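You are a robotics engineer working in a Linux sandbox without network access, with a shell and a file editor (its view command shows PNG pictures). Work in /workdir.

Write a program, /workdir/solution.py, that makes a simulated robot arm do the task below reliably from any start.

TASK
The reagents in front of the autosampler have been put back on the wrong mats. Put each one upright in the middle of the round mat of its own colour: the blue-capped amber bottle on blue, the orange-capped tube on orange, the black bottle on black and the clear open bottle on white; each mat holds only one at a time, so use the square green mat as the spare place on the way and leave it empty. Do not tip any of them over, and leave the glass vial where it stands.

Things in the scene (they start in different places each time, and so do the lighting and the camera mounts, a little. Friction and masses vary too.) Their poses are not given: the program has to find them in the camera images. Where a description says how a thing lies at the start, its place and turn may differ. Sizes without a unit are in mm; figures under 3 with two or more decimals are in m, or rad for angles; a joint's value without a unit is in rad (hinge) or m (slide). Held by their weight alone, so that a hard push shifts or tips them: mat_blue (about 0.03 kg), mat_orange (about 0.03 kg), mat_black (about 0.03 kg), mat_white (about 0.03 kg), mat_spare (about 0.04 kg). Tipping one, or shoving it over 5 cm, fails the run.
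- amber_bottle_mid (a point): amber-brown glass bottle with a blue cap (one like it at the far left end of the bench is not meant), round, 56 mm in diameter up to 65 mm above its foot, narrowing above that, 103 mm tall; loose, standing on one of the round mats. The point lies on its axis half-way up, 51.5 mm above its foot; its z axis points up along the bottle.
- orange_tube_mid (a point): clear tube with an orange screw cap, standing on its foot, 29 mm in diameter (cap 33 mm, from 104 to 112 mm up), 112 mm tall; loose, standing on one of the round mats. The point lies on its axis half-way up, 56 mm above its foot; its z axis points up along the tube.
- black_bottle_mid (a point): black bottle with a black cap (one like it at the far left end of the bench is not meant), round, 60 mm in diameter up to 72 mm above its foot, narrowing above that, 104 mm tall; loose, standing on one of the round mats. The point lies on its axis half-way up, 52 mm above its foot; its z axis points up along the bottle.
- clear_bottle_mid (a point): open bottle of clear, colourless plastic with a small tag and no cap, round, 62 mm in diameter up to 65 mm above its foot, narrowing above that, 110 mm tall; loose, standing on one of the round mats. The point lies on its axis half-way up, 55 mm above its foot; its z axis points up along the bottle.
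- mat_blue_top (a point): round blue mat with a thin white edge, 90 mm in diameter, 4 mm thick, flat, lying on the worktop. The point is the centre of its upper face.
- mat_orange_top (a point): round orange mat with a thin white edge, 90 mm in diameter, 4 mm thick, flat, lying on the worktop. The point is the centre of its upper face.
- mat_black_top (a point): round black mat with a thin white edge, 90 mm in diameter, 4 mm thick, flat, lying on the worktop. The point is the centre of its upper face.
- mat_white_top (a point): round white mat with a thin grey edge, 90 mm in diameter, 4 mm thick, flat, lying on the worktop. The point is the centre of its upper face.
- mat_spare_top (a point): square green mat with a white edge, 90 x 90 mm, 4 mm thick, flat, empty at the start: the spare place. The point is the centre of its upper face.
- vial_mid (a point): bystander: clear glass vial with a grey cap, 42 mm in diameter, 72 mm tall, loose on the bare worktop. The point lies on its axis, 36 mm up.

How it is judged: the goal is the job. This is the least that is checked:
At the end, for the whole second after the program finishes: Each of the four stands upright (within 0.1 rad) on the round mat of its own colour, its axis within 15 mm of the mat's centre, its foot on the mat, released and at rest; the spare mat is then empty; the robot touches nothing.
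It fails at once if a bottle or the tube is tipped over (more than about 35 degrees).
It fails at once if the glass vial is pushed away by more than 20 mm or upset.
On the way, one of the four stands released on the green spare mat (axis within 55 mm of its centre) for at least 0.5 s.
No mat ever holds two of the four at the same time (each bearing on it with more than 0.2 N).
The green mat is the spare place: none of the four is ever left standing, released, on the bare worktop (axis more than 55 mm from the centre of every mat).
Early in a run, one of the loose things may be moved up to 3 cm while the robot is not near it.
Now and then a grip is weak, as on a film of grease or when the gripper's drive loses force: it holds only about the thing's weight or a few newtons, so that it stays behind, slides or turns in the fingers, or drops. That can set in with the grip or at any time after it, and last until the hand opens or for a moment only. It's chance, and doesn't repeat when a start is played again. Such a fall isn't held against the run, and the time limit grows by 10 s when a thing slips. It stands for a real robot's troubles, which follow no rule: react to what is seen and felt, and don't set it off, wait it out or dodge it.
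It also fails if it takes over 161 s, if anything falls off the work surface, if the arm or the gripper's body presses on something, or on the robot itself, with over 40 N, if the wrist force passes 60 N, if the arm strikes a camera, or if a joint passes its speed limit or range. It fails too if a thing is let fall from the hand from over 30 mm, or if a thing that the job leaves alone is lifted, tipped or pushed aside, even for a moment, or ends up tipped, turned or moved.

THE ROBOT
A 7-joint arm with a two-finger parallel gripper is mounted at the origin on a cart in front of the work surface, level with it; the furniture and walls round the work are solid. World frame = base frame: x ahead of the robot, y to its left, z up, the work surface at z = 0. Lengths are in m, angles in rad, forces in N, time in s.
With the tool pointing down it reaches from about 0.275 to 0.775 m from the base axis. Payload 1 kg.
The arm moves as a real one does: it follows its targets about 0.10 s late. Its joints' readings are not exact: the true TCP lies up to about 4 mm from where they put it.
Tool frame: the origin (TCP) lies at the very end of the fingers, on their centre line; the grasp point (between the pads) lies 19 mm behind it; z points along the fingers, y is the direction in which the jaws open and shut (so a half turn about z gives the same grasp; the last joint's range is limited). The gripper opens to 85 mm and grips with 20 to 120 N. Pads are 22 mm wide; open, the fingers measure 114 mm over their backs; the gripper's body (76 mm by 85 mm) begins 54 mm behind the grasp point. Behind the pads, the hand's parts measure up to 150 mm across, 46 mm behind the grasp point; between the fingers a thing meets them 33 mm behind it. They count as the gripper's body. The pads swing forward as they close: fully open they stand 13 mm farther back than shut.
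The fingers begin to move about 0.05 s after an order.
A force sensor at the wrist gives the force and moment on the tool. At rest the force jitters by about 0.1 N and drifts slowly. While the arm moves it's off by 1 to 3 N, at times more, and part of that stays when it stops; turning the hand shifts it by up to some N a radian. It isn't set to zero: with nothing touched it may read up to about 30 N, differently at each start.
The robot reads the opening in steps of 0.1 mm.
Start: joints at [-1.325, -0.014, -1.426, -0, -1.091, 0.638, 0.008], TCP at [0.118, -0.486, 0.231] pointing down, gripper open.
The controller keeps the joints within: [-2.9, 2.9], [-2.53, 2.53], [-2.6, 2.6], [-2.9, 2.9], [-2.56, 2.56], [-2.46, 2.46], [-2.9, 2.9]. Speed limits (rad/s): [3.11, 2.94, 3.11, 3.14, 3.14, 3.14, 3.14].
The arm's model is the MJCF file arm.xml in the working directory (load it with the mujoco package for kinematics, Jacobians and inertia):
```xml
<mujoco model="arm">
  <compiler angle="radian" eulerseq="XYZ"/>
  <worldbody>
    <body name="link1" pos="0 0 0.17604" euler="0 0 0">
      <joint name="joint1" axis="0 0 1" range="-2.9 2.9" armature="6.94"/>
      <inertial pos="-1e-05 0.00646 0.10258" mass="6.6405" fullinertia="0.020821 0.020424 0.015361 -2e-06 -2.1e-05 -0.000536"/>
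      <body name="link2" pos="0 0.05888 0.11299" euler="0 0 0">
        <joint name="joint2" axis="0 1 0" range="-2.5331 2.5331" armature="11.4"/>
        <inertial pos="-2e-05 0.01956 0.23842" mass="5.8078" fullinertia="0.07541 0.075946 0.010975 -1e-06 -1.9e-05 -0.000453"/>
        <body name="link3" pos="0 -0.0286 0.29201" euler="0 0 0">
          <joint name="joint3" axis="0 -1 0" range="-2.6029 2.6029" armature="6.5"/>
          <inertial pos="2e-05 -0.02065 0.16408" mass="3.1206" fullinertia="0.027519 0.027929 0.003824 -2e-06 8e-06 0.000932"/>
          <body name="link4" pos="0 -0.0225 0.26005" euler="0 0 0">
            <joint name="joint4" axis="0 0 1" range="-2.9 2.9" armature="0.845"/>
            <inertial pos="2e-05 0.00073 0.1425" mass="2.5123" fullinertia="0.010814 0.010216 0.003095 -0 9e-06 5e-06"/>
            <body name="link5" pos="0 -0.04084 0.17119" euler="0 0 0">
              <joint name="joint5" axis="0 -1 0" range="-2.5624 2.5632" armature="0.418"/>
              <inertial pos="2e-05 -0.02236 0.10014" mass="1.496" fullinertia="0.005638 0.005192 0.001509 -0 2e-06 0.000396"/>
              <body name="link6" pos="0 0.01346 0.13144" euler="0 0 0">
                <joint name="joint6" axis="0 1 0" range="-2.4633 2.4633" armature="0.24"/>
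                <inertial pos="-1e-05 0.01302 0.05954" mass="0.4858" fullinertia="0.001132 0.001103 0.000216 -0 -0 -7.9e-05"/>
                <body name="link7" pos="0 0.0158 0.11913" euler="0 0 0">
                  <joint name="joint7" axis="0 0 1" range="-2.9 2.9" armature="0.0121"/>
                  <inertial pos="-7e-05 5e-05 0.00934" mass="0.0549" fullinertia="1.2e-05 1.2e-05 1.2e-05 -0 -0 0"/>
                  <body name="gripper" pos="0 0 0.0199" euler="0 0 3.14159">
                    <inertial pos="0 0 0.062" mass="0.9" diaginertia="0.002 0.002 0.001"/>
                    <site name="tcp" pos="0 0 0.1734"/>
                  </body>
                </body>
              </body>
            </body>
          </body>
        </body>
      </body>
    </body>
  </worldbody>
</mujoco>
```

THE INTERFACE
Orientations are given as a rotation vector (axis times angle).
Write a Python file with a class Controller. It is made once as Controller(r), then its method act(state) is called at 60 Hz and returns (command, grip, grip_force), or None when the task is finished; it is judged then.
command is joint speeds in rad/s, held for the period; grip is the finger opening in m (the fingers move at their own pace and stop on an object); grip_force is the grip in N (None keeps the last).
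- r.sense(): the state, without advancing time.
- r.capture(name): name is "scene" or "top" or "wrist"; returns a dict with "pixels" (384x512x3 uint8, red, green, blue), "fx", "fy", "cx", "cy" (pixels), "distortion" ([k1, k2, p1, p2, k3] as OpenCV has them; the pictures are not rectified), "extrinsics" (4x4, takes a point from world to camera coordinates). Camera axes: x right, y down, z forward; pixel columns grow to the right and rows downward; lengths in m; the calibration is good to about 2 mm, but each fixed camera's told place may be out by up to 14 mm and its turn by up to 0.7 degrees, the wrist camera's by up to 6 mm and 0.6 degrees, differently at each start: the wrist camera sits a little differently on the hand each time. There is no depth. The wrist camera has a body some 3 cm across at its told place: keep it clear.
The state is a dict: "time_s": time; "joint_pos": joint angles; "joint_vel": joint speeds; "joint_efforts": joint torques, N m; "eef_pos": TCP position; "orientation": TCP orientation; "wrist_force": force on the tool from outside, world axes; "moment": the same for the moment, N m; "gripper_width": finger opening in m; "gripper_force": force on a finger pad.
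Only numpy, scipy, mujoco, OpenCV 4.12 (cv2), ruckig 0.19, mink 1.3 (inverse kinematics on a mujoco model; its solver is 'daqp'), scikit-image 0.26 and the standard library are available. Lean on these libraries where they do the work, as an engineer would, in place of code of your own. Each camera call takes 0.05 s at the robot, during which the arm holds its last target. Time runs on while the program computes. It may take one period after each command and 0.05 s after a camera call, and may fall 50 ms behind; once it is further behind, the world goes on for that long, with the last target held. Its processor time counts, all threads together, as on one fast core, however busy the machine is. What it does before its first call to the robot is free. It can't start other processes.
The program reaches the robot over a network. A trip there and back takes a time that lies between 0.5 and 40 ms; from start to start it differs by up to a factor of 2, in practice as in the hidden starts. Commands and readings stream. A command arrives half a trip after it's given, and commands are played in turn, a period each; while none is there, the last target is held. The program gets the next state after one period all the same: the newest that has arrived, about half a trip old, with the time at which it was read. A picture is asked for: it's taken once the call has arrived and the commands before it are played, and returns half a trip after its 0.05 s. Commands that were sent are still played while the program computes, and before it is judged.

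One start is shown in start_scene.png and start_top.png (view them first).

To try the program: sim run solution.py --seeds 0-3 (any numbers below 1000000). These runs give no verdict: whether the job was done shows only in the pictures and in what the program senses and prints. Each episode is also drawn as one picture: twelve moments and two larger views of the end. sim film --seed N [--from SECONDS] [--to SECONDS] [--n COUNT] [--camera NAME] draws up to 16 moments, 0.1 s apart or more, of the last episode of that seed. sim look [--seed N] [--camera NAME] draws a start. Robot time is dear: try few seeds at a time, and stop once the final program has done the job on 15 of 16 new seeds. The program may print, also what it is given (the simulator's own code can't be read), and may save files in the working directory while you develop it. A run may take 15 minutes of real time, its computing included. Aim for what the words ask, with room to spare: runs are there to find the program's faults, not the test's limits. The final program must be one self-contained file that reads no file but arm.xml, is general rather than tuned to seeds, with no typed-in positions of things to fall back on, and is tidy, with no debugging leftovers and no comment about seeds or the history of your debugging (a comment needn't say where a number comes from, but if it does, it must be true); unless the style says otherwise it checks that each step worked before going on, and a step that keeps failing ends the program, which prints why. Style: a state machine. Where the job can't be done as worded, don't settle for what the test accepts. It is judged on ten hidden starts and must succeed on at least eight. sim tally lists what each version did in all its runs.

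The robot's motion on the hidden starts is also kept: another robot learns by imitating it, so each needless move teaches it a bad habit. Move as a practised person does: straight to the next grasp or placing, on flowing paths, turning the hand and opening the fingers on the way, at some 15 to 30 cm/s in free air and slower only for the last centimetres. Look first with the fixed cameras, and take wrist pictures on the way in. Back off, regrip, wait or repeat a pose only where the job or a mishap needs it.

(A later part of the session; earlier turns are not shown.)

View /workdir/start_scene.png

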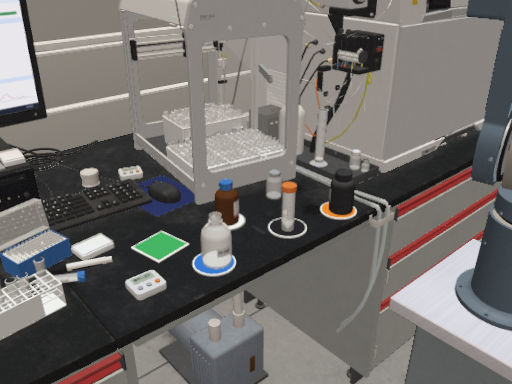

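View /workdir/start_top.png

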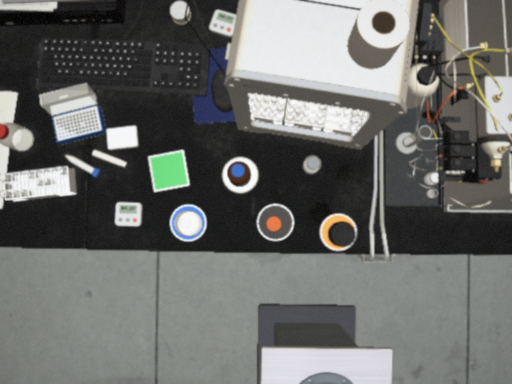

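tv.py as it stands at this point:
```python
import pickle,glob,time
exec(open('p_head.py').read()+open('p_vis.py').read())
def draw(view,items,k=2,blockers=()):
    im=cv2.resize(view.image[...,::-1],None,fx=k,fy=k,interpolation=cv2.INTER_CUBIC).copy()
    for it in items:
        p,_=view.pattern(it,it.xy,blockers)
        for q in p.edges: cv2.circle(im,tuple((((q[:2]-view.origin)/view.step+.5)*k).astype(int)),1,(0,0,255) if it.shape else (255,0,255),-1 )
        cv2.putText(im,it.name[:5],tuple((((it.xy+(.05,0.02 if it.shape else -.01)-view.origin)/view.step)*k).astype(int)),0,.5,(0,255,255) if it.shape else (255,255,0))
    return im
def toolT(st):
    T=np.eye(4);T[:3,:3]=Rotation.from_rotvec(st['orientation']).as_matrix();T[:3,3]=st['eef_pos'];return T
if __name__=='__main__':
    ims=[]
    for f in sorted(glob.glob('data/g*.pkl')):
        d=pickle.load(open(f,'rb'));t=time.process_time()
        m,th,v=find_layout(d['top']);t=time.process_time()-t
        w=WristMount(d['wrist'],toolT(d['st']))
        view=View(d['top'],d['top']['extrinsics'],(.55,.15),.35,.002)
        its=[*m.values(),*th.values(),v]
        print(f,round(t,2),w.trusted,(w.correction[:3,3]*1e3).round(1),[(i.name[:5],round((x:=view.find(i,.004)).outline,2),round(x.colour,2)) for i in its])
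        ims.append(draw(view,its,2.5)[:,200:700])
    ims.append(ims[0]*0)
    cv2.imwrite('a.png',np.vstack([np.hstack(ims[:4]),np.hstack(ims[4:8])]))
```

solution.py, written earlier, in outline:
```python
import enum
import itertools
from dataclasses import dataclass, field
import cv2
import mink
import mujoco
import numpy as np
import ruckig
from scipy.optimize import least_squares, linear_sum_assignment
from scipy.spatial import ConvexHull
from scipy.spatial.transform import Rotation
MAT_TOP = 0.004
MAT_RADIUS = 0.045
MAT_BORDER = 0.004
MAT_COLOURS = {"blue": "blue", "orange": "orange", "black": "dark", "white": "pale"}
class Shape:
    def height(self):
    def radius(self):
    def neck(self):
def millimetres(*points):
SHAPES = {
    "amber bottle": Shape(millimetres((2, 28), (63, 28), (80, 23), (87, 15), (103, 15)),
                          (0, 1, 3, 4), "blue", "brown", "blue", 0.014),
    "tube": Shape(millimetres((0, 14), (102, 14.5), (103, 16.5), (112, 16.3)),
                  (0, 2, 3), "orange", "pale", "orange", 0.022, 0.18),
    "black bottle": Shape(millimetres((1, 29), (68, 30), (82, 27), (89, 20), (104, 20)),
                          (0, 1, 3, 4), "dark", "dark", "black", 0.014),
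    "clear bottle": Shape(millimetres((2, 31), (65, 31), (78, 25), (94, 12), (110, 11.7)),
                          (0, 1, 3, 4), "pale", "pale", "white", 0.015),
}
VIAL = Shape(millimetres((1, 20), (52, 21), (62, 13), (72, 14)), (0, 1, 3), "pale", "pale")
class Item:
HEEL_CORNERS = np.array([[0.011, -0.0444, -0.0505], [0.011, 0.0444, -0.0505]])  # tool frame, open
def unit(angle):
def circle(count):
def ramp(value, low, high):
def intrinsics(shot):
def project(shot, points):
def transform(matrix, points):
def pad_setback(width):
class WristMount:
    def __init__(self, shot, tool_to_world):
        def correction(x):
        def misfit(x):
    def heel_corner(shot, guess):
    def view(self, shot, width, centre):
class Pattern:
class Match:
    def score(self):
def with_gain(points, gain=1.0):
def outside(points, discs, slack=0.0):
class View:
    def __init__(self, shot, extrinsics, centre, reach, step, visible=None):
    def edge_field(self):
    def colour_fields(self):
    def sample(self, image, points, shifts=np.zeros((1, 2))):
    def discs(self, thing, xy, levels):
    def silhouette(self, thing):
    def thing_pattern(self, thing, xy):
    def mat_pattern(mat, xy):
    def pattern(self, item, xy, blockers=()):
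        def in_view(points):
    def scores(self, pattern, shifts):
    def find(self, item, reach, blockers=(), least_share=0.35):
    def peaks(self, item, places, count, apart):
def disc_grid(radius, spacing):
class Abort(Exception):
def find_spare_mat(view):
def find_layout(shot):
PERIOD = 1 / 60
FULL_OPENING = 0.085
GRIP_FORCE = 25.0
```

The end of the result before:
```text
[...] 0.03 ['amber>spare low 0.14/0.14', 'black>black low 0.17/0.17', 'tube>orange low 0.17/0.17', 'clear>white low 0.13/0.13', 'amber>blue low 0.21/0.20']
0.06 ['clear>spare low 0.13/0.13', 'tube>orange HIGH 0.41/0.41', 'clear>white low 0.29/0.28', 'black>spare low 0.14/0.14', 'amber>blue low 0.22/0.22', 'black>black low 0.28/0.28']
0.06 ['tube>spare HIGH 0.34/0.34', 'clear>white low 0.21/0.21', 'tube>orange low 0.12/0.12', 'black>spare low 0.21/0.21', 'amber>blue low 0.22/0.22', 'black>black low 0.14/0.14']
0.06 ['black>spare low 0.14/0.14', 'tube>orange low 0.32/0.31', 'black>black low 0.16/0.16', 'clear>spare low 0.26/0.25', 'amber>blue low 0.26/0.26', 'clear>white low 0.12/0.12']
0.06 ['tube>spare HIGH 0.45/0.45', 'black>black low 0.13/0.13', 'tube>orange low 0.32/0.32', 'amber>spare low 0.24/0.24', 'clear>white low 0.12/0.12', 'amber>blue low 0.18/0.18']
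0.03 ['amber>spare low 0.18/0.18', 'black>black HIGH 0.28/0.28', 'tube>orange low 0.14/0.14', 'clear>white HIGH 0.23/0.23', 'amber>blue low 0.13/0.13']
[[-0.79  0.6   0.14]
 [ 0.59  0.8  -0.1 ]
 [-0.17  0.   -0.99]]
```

```bash
cd /workdir; sim run dev.py --seeds 0-2
```

```text
seed 0: ran (35.24 s, 0.14 s of it while the program computed)
  peaks (forces smoothed over 0.04 s; joint_speed as a share of its limit): {'wrist_N': 21.7, 'joint_speed': 0.31}
  printed:
    top error [-7. -0.]
      13.6 CARRY unseen black
      17.2 top jump [('black bottle', [-10.0, -10.0])]
      18.7 CARRY jump [('black bottle', [10.0, 10.0])]
    At 22.5 s the fingers did not close on the clear bottle; trying again.
    At 25.3 s the fingers did not close on the clear bottle; trying again.
    At 28.1 s the fingers did not close on the clear bottle; trying again.
    At 30.9 s the fingers did not close on the clear bottle; trying again.
    Gave up in GRIP: the fingers did not close on the clear bottle, after 4 earlier failures with it.
    final {'amber bottle': 2.6, 'tube': 3.2, 'black bottle': 3.6, 'clear bottle': 115.7}
    log 2
seed 1: ran (10.71 s, 0.13 s of it while the program computed)
  peaks (forces smoothed over 0.04 s; joint_speed as a share of its limit): {'wrist_N': 6.48, 'joint_speed': 0.32}
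  printed:
    top error [ 12. -16.]
      7.9 REACH unseen black bottle
    At 8.1 s the black bottle is not where it was; trying again.
      9.1 SEARCH unseen black bottle
    Gave up in SEARCH: the black bottle is not standing anywhere in view.
    final {'amber bottle': 207.1, 'tube': 166.8, 'black bottle': 165.3, 'clear bottle': 137.7}
    log 0
seed 2: ran (29.98 s, 0.16 s of it while the program computed)
  peaks (forces smoothed over 0.04 s; joint_speed as a share of its limit): {'wrist_N': 17.18, 'joint_speed': 0.62}
  printed:
    top error [-10.  -0.]
      2.2 REACH unseen black bottle
    At 2.3 s the black bottle is not where it was; trying again.
    top error [ 1. -1.]
    top error [ 0. -0.]
    top error [-2.  1.]
    At 17.3 s the fingers did not close on the clear bottle; trying again.
    At 20.1 s the fingers did not close on the clear bottle; trying again.
    At 22.9 s the fingers did not close on the clear bottle; trying again.
    At 25.7 s the fingers did not close on the clear bottle; trying again.
    Gave up in GRIP: the fingers did not close on the clear bottle, after 4 earlier failures with it.
    final {'amber bottle': 253.0, 'tube': 2.4, 'black bottle': 2.1, 'clear bottle': 251.4}
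    log 1
seed 0 drawn, picture: /workdir/pics/film_11_0.png
seed 1 drawn, picture: /workdir/pics/film_11_1.png
seed 2 drawn, picture: /workdir/pics/film_11_2.png
3 run
```

```bash
cd /workdir; cat > show.py <<'E'
import sys,pickle
from solution import *
from tv import draw,toolT
def load(k):
    P,L=pickle.load(open('runs/%s.pkl'%k,'rb')); w=WristMount(P[0],toolT(P[0]['st'])); return P,L,w
def items(lst): return [Item(x[0],x[1].copy(),({**SHAPES,'vial':VIAL}[x[0]] if x[4] else None),x[2],x[3]) for x in lst]
def mkview(w,p): return w.view(p,p['st']['gripper_width'],p['st']['eef_pos'][:2]-.06*unit(HAND_AZIMUTH))
if __name__=='__main__':
    P,L,w=load(sys.argv[1]); t0,t1=map(float,sys.argv[2:4]); ims=[]
    for p in P:
        if 'items' in p and t0<=p['st']['time_s']<=t1:
            v=mkview(w,p);its=items(p['items']);B=[i for i in its if i.shape]
            print(round(p['st']['time_s'],1),p['state'],p['target'],p['st']['eef_pos'].round(3),p['st']['gripper_width'],[(i.name[:5]+('' if i.shape else 'M'),round(float(v.pattern(i,i.xy,B)[1]),2),m and (round(m.outline,2),round(m.colour,2))) for i in its if (m:=v.find(i,.036,B,.1))])
            im=draw(v,its,1.25,B);cv2.putText(im,'%.1f %s'%(p['st']['time_s'],p['state']),(5,20),0,.7,(0,255,0));ims.append(im)
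    while len(ims)%4: ims.append(ims[0]*0)
    cv2.imwrite('a.png',np.vstack([np.hstack(ims[i:i+4]) for i in range(0,len(ims),4)]))
E
python show.py 0 6 10; cp a.png b.png; python show.py 1 0 3; cp a.png c.png;  python show.py 2 0 23
cat > plot.py <<'E'
import sys,pickle,numpy as np,cv2
P,L=pickle.load(open('runs/%s.pkl'%sys.argv[1],'rb'));t0,t1=map(float,sys.argv[2:4])
L=[l for l in L if t0<=l[0]['time_s']<=t1]
t=np.array([l[0]['time_s'] for l in L]);g=lambda k:np.array([l[0][k] for l in L])
pos=g('eef_pos');F=g('wrist_force');F=F-np.median(F,0);M=g('moment');M=M-np.median(M,0)
sp=np.r_[0,np.linalg.norm(np.diff(pos,axis=0),axis=1)/np.maximum(np.diff(t),1e-3)]
rows=[('z',[pos[:,2],np.array([l[2][2] for l in L])]),('speed',[sp]),('F',F.T),('M',M.T),('w',[g('gripper_width'),np.array([l[3] for l in L])]),('gf',[g('gripper_force')])]
W,H=1800,210;im=np.full((H*len(rows),W,3),255,'u1');X=lambda x:((x-t[0])/(t[-1]-t[0])*(W-80)+70)
for s in np.arange(np.ceil(t[0]),t[-1]): cv2.line(im,(int(X(s)),0),(int(X(s)),len(im)),(220,220,220));cv2.putText(im,'%d'%s,(int(X(s)),len(im)-3),0,.4,(0,0,0))
for i,(n,ys) in enumerate(rows):
    lo,hi=np.min(ys),np.max(ys)+1e-9
    for y,c in zip(ys,[(0,0,255),(0,160,0),(255,0,0)]): cv2.polylines(im,[np.c_[X(t),H*(i+1)-15-(y-lo)/(hi-lo)*(H-25)].astype('i4')],0,c)
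    for tx,yy in (('%.3f'%hi,15),(n,100),('%.3f'%lo,H-12)): cv2.putText(im,tx,(2,H*i+yy),0,.45,(0,0,0))
for a,b,tt in zip(L,L[1:],t[1:]):
    if a[1]!=b[1]: cv2.putText(im,b[1][:3],(int(X(tt)),12),0,.4,(0,0,0))
cv2.imwrite('p.png',im)
E
python plot.py 2 0 24
```

View /workdir/a.png

View /workdir/b.png

View /workdir/c.png

View /workdir/p.png

```text
7.0 RELEASE amber bottle [0.583 0.207 0.092] 0.061614 [('amber', 1.0, (0.61, 0.98)), ('tube', 0.34, (0.69, 1.0)), ('vial', 0.2, (0.8, 0.0)), ('whiteM', 0.47, (0.77, 0.95)), ('blueM', 0.19, (0.86, 1.0)), ('blackM', 0.47, (0.86, 1.0)), ('spareM', 0.69, (0.81, 1.0))]
7.9 REACH black bottle [0.52  0.267 0.163] 0.075978 [('amber', 1.0, (0.64, 0.95)), ('tube', 1.0, (0.62, 0.97)), ('black', 0.43, (0.42, 0.68)), ('clear', 0.11, (0.78, 1.0)), ('whiteM', 0.85, (0.77, 1.0)), ('blueM', 0.23, (0.78, 1.0)), ('blackM', 1.0, (0.86, 1.0)), ('orangM', 0.31, (0.87, 0.83)), ('spareM', 0.72, (0.79, 1.0))]
9.1 SEARCH black bottle [0.494 0.287 0.213] 0.08505 [('amber', 1.0, (0.64, 0.96)), ('tube', 1.0, (0.62, 0.92)), ('black', 0.84, (0.41, 0.65)), ('clear', 0.2, (0.74, 0.0)), ('whiteM', 0.86, (0.7, 1.0)), ('blueM', 0.47, (0.76, 1.0)), ('blackM', 1.0, (0.85, 1.0)), ('orangM', 0.35, (0.79, 0.84)), ('spareM', 0.73, (0.73, 1.0))]
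2.2 REACH black bottle [ 0.356 -0.156  0.232] 0.075978 [('black', 0.2, (0.57, 1.0)), ('orangM', 0.34, (0.62, 1.0))]
2.8 SEARCH black bottle [ 0.376 -0.124  0.231] 0.08505 [('black', 0.84, (0.49, 1.0)), ('vial', 0.38, (0.73, 1.0)), ('orangM', 0.46, (0.81, 1.0))]
3.0 REACH black bottle [ 0.377 -0.125  0.231] 0.076104 [('black', 0.83, (0.51, 1.0)), ('vial', 0.38, (0.75, 1.0)), ('orangM', 0.47, (0.82, 0.99))]
3.7 REACH clear bottle [0.542 0.196 0.232] 0.059346 [('amber', 1.0, (0.68, 0.99)), ('tube', 1.0, (0.66, 0.96)), ('clear', 0.31, (0.53, 1.0)), ('vial', 0.46, (0.67, 0.99)), ('whiteM', 0.84, (0.77, 1.0)), ('blackM', 0.7, (0.83, 1.0)), ('blueM', 0.46, (0.84, 1.0)), ('spareM', 0.96, (0.8, 1.0))]
5.2 GRIP clear bottle [0.609 0.382 0.1  ] 0.031374 [('amber', 0.13, (0.73, 0.0)), ('black', 0.33, (0.39, 1.0)), ('clear', 0.83, (0.45, 0.99)), ('blackM', 0.56, (0.77, 0.99)), ('blueM', 0.62, (0.87, 1.0)), ('orangM', 0.25, (0.87, 1.0))]
6.2 CARRY spare [0.533 0.263 0.118] 0.030996 [('amber', 0.32, (0.78, 0.8)), ('tube', 0.23, (0.8, 0.0)), ('black', 0.33, (0.54, 1.0)), ('clear', 0.85, (0.43, 0.98)), ('whiteM', 0.48, (0.78, 1.0)), ('blueM', 0.6, (0.85, 1.0)), ('orangM', 0.24, (0.87, 1.0)), ('spareM', 1.0, (0.81, 1.0))]
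7.0 RELEASE clear bottle [0.473 0.176 0.1  ] 0.05418 [('amber', 0.12, (0.78, 0.0)), ('tube', 0.26, (0.75, 0.0)), ('clear', 0.99, (0.47, 0.96)), ('whiteM', 0.49, (0.83, 1.0)), ('blackM', 0.32, (0.77, 1.0)), ('spareM', 0.66, (0.83, 1.0))]
7.7 REACH amber bottle [0.514 0.195 0.162] 0.066024 [('amber', 0.65, (0.6, 1.0)), ('tube', 0.93, (0.65, 1.0)), ('clear', 1.0, (0.43, 1.0)), ('whiteM', 0.84, (0.8, 1.0)), ('blackM', 0.71, (0.83, 1.0)), ('blueM', 0.28, (0.81, 1.0)), ('spareM', 0.66, (0.82, 1.0))]
9.0 GRIP amber bottle [0.609 0.234 0.093] 0.031122 [('amber', 0.72, (0.61, 1.0)), ('clear', 0.25, (0.68, 1.0)), ('blackM', 0.67, (0.85, 1.0)), ('blueM', 0.31, (0.87, 1.0)), ('spareM', 0.39, (0.84, 1.0))]
9.6 CARRY blue [0.608 0.272 0.115] 0.03087 [('amber', 0.72, (0.49, 1.0)), ('clear', 0.24, (0.28, 0.85)), ('blackM', 0.55, (0.85, 1.0)), ('blueM', 0.72, (0.83, 1.0)), ('spareM', 0.47, (0.77, 0.98))]
10.8 RELEASE amber bottle [0.604 0.377 0.091] 0.061236 [('amber', 1.0, (0.66, 0.98)), ('black', 0.34, (0.48, 1.0)), ('blackM', 0.46, (0.69, 1.0)), ('blueM', 0.67, (0.84, 1.0)), ('orangM', 0.24, (0.86, 1.0))]
11.6 REACH black bottle [0.572 0.375 0.157] 0.075978 [('amber', 1.0, (0.72, 0.96)), ('black', 0.7, (0.54, 1.0)), ('clear', 0.17, (0.8, 0.0)), ('blackM', 0.73, (0.76, 1.0)), ('blueM', 0.68, (0.84, 1.0)), ('orangM', 0.25, (0.85, 1.0)), ('spareM', 0.49, (0.66, 1.0))]
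12.8 GRIP black bottle [0.465 0.362 0.092] 0.03969 [('black', 0.77, (0.48, 1.0)), ('blackM', 0.25, (0.68, 1.0)), ('blueM', 0.24, (0.79, 0.96)), ('orangM', 0.64, (0.85, 1.0)), ('spareM', 0.39, (0.67, 1.0))]
13.6 CARRY black [0.532 0.299 0.116] 0.039564 [('amber', 0.58, (0.57, 0.95)), ('black', 0.78, (0.38, 0.98)), ('clear', 0.58, (0.49, 1.0)), ('blueM', 0.7, (0.83, 1.0)), ('orangM', 0.48, (0.86, 1.0)), ('spareM', 0.72, (0.75, 1.0))]
14.9 RELEASE black bottle [0.607 0.232 0.09 ] 0.07182 [('amber', 0.1, (0.87, 0.0)), ('black', 1.0, (0.45, 1.0)), ('clear', 0.25, (0.64, 1.0)), ('whiteM', 0.11, (0.85, 1.0)), ('blackM', 0.65, (0.84, 1.0)), ('blueM', 0.29, (0.88, 1.0)), ('spareM', 0.39, (0.84, 1.0))]
15.9 REACH tube [0.534 0.142 0.159] 0.068544 [('tube', 1.0, (0.67, 0.93)), ('black', 0.79, (0.5, 1.0)), ('clear', 0.83, (0.3, 1.0)), ('whiteM', 0.83, (0.81, 1.0)), ('blackM', 0.69, (0.84, 1.0)), ('spareM', 0.33, (0.79, 1.0))]
17.2 GRIP tube [0.47  0.061 0.093] 0.031374 [('tube', 0.62, (0.54, 0.91)), ('clear', 0.35, (0.61, 1.0)), ('vial', 0.1, (0.58, 0.82)), ('whiteM', 0.8, (0.81, 1.0)), ('spareM', 0.35, (0.8, 0.97))]
18.7 CARRY orange [0.465 0.191 0.225] 0.031248 [('amber', 0.12, (0.81, 0.0)), ('tube', 0.64, (0.43, 0.94)), ('black', 0.94, (0.51, 1.0)), ('clear', 0.62, (0.54, 1.0)), ('whiteM', 1.0, (0.75, 1.0)), ('blackM', 0.71, (0.79, 1.0)), ('blueM', 0.42, (0.8, 1.0)), ('orangM', 0.43, (0.86, 1.0)), ('spareM', 0.68, (0.79, 1.0))]
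20.5 RELEASE tube [0.458 0.354 0.091] 0.064008 [('tube', 1.0, (0.61, 0.93)), ('black', 0.14, (0.59, 0.0)), ('blackM', 0.46, (0.53, 0.91)), ('blueM', 0.42, (0.81, 0.97)), ('orangM', 0.82, (0.86, 1.0)), ('spareM', 0.39, (0.63, 1.0))]
21.4 REACH clear bottle [0.468 0.282 0.162] 0.059346 [('amber', 0.45, (0.5, 0.89)), ('tube', 1.0, (0.71, 0.96)), ('black', 0.85, (0.46, 1.0)), ('clear', 0.47, (0.6, 1.0)), ('whiteM', 0.43, (0.78, 1.0)), ('blackM', 0.68, (0.77, 1.0)), ('blueM', 0.6, (0.81, 1.0)), ('orangM', 0.7, (0.85, 0.98)), ('spareM', 0.7, (0.73, 1.0))]
```

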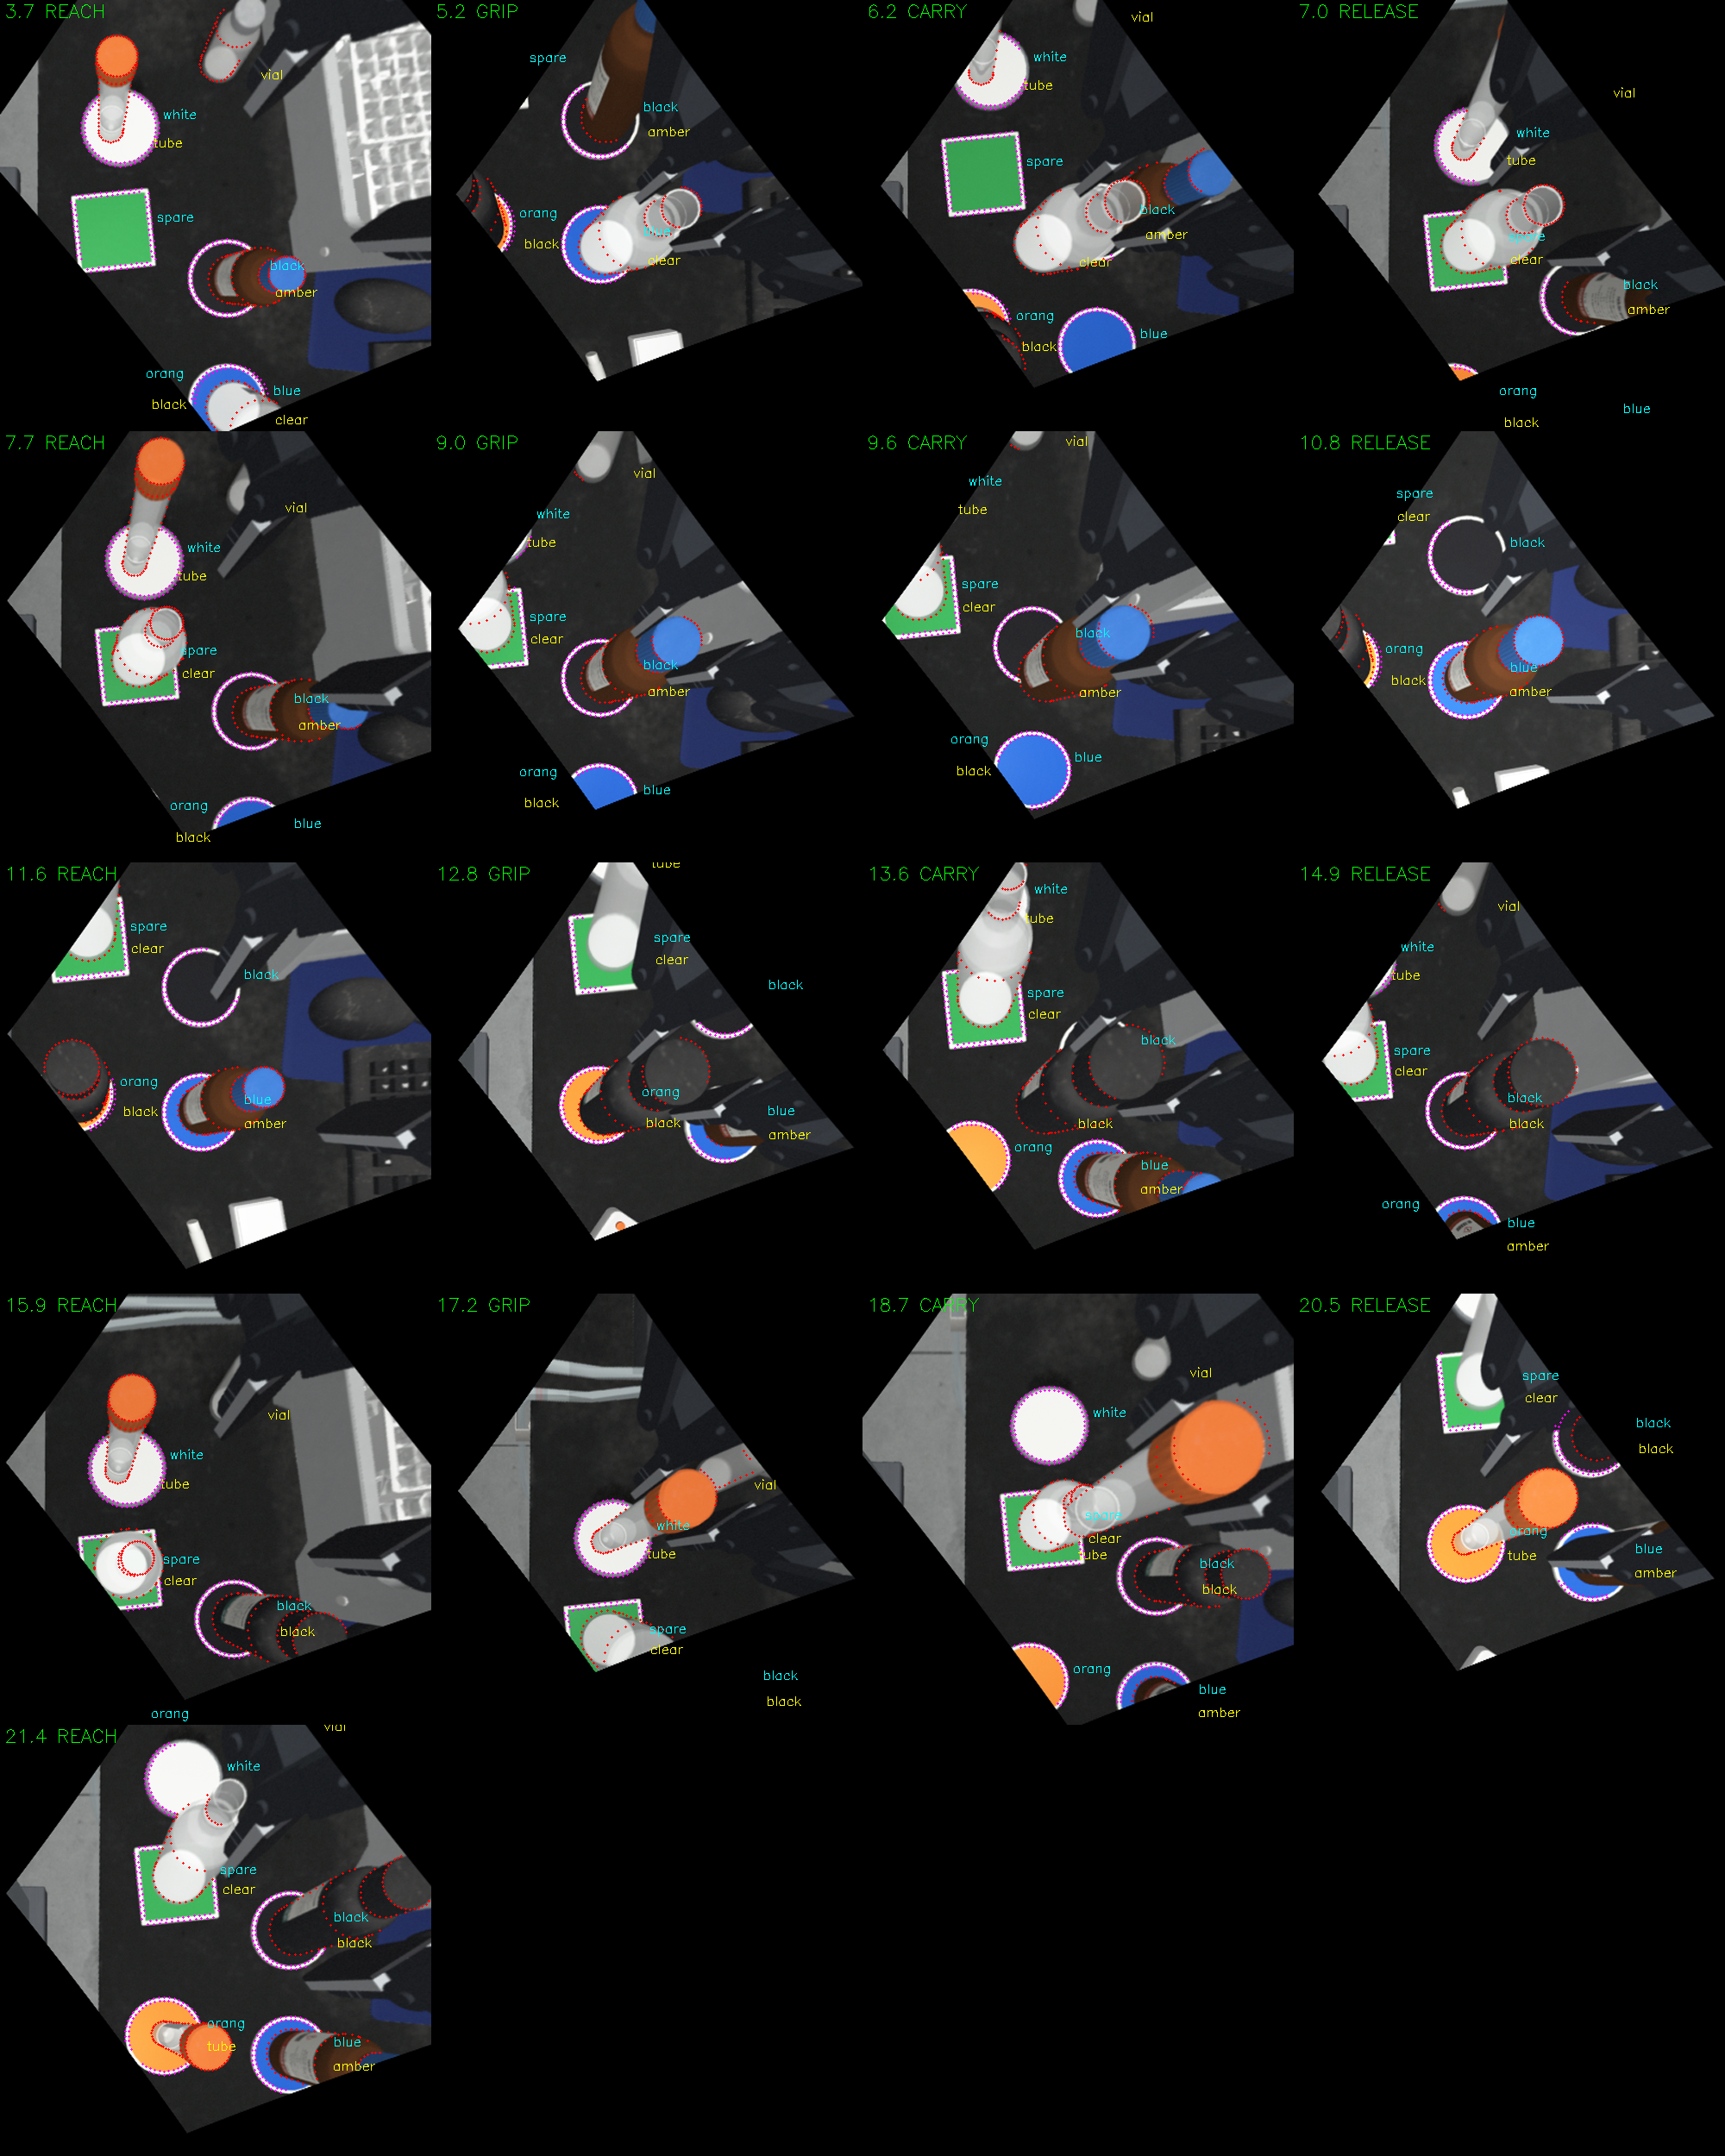

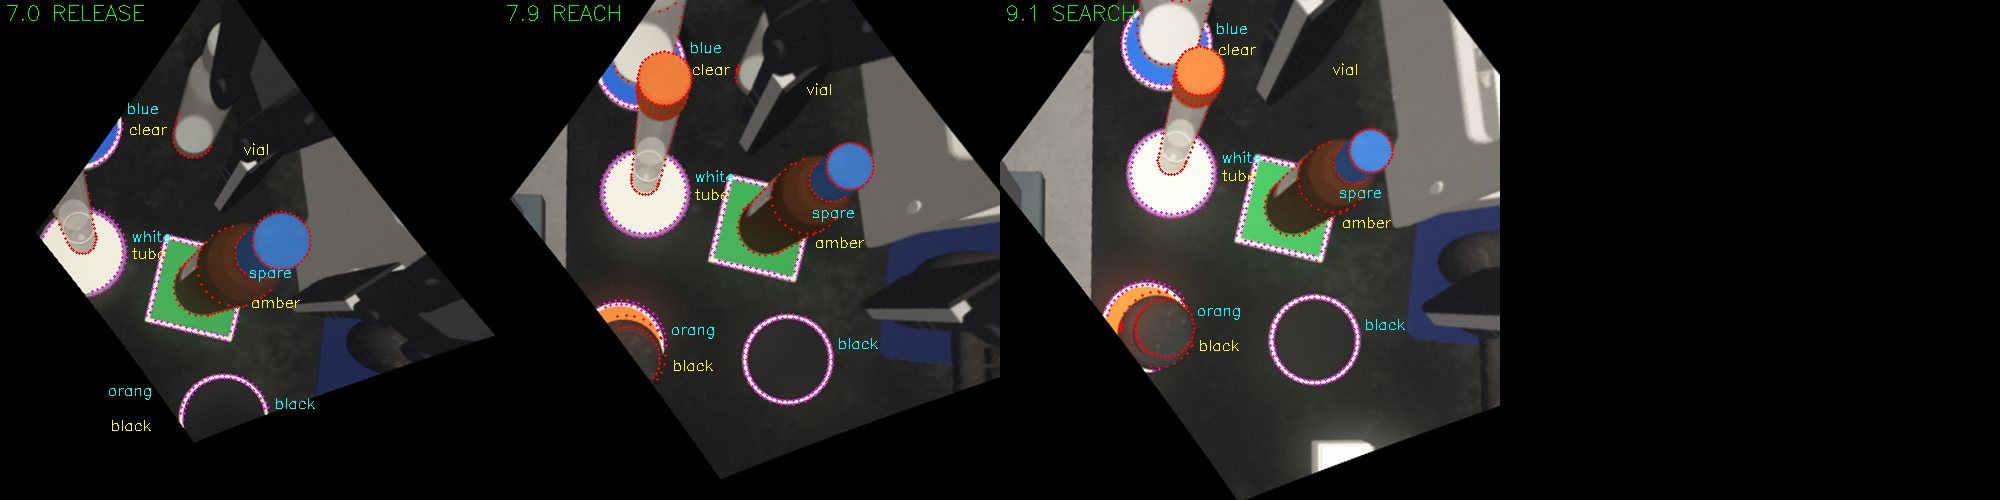

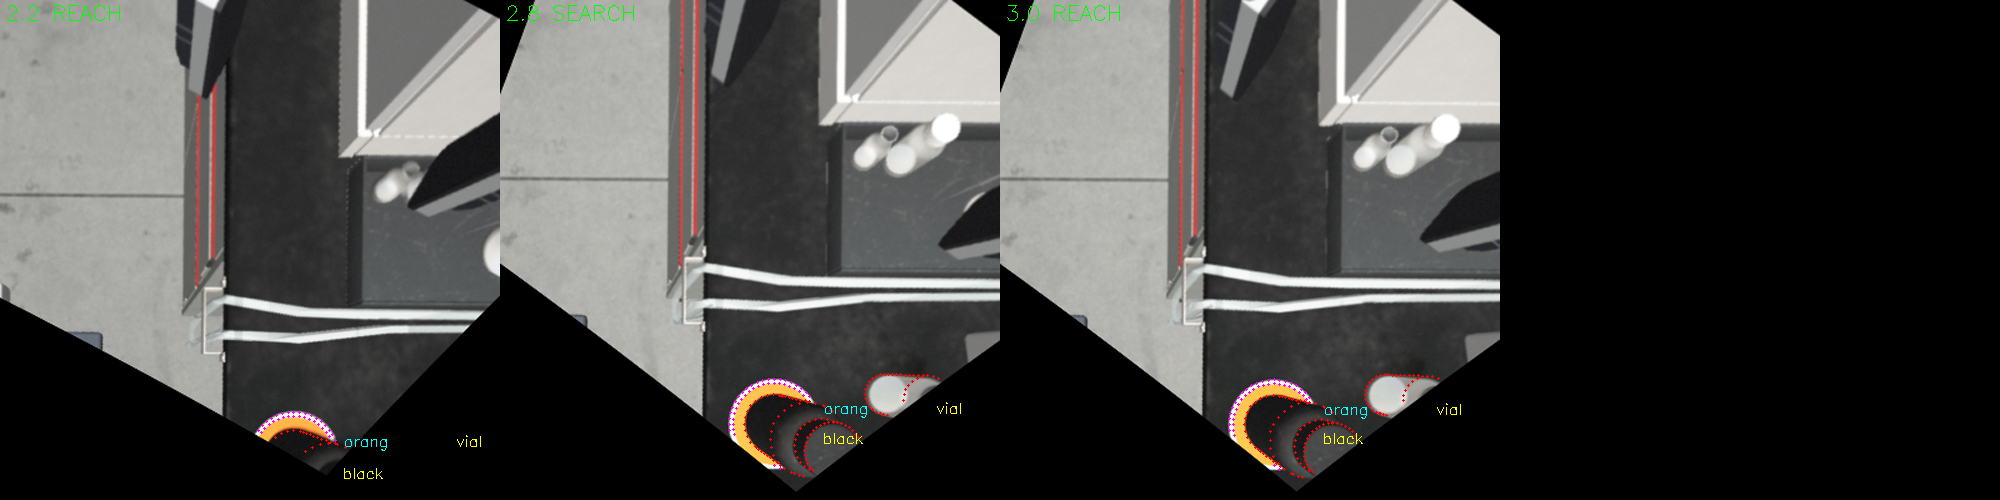

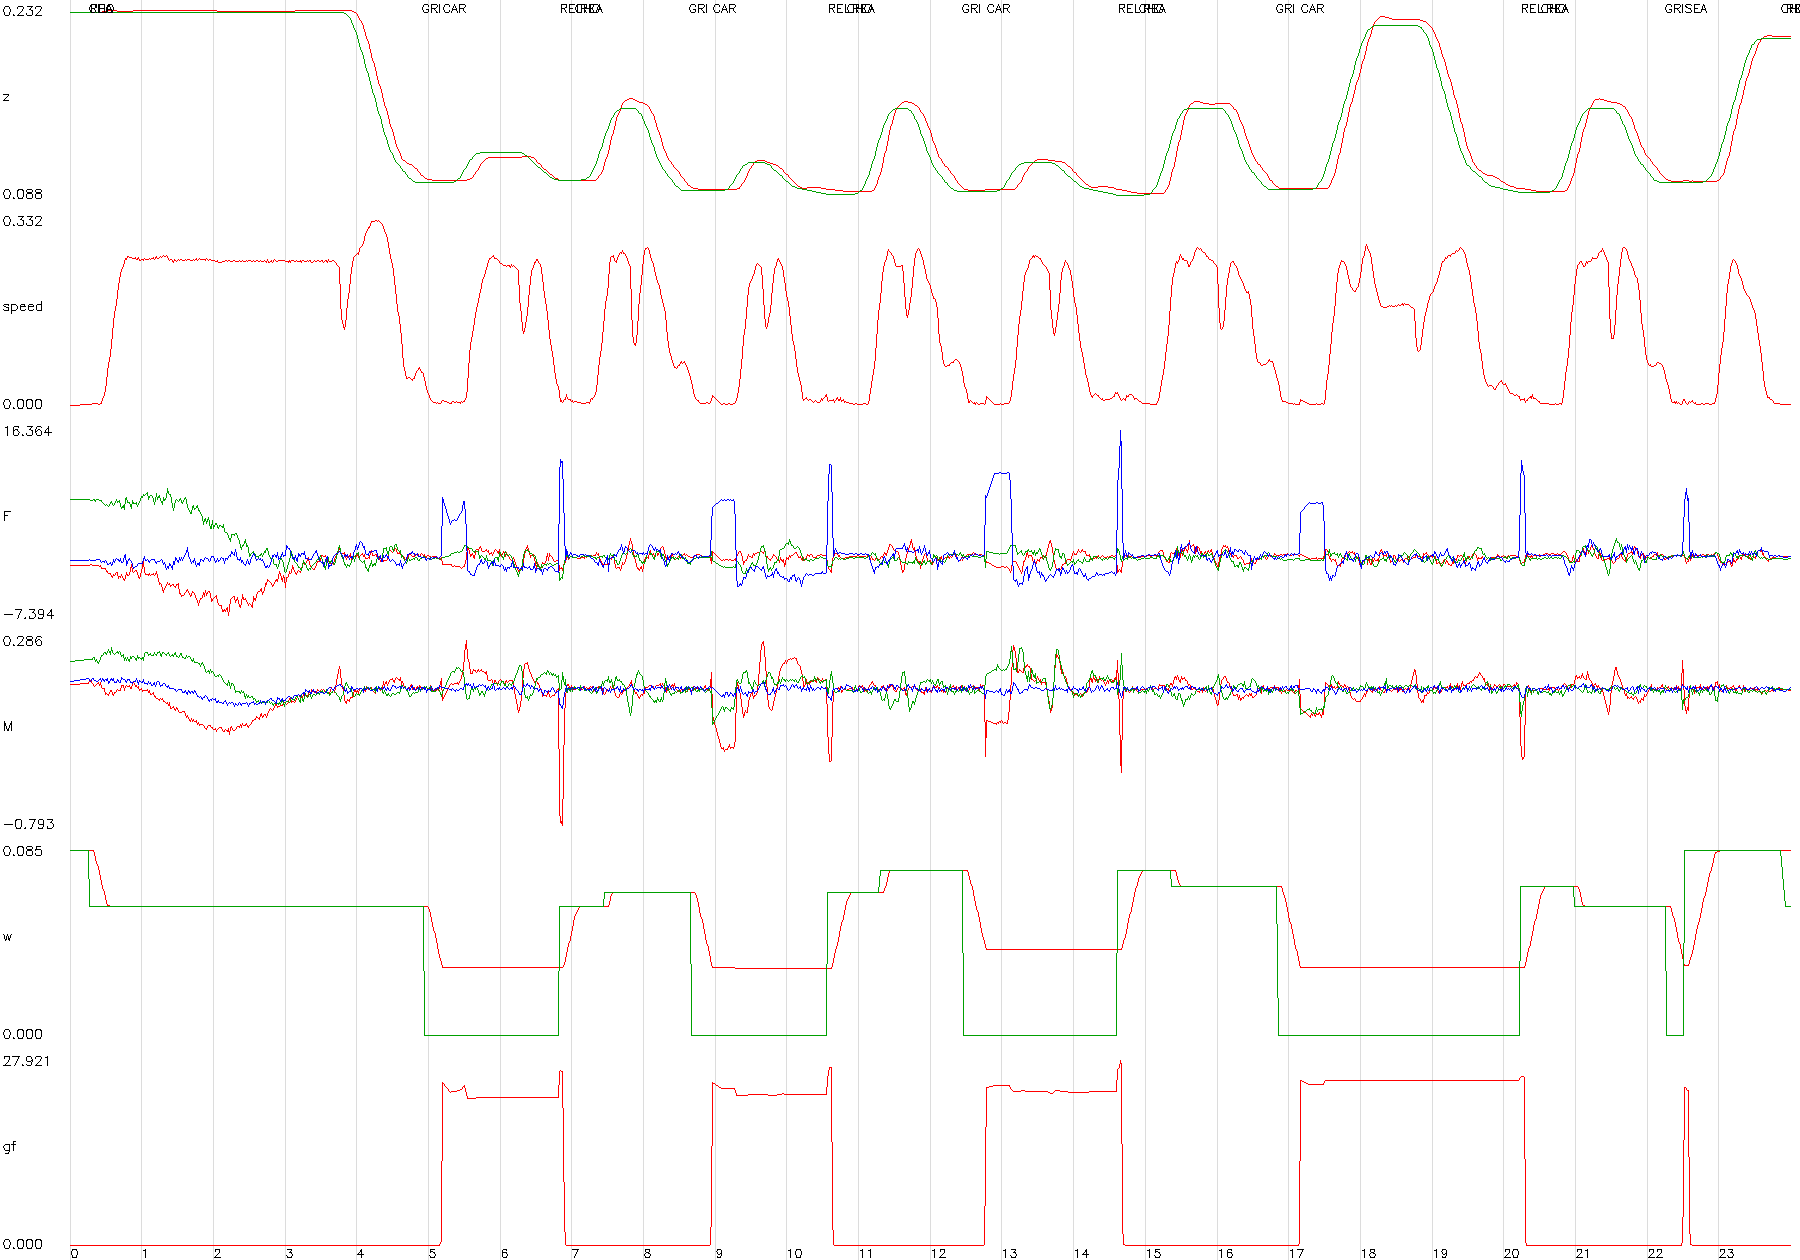

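```bash
cd /workdir; python -c "
from show import *
P,L,w=load(2)
def z(p,x,y,w): return cv2.resize(p['pixels'][y:y+w,x:x+w,::-1],(640,640),interpolation=cv2.INTER_CUBIC)
g=lambda t:[p for p in P if p['name']=='wrist' and p['st']['time_s']>=t][0]
d=pickle.load(open('data/g3.pkl','rb'))
cv2.imwrite('a.png',np.hstack([z(g(5.1),200,170,214),z(g(6.9),200,170,214),z(d['scene'],125,185,75)]))
P,L,w=load(0);p=[p for p in P if p['name']=='wrist'][-1];v=mkview(w,p);i=items(p['items'])[2];print(i.name)
for c,pts in v.pattern(i,i.xy)[0].patches: print(v.sample(v.image,pts)[0].tolist())
for k in (1,2):
  P,L,w=load(k);print([round(b[0]['gripper_width'],4) for a,b in zip(L,L[1:]) if a[1]=='GRIP'!=b[1]], sorted([round(l[5],3) for l in L])[-12:])
"
```

View /workdir/a.png

```text
black bottle
[[64, 62, 58], [67, 67, 63], [67, 67, 63], [70, 67, 62], [75, 70, 65], [83, 72, 66], [90, 73, 67], [94, 74, 67], [91, 74, 67], [85, 71, 64], [84, 76, 69], [71, 67, 62]]
[[73, 68, 63], [70, 60, 55], [87, 71, 64], [92, 66, 58], [98, 67, 57], [102, 69, 59], [101, 73, 62], [97, 70, 60]]
[0.0407, 0.0311, 0.0407, 0.0316, 0.0323, 0.0324, 0.0324] [0.026, 0.028, 0.029, 0.029, 0.031, 0.038, 0.038, 0.039, 0.041, 0.042, 0.057, 0.199]
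[0.0314, 0.0311, 0.0397, 0.0314, 0.0321, 0.0324, 0.0324, 0.0324] [0.029, 0.029, 0.03, 0.03, 0.032, 0.033, 0.033, 0.035, 0.036, 0.036, 0.045, 0.189]
```

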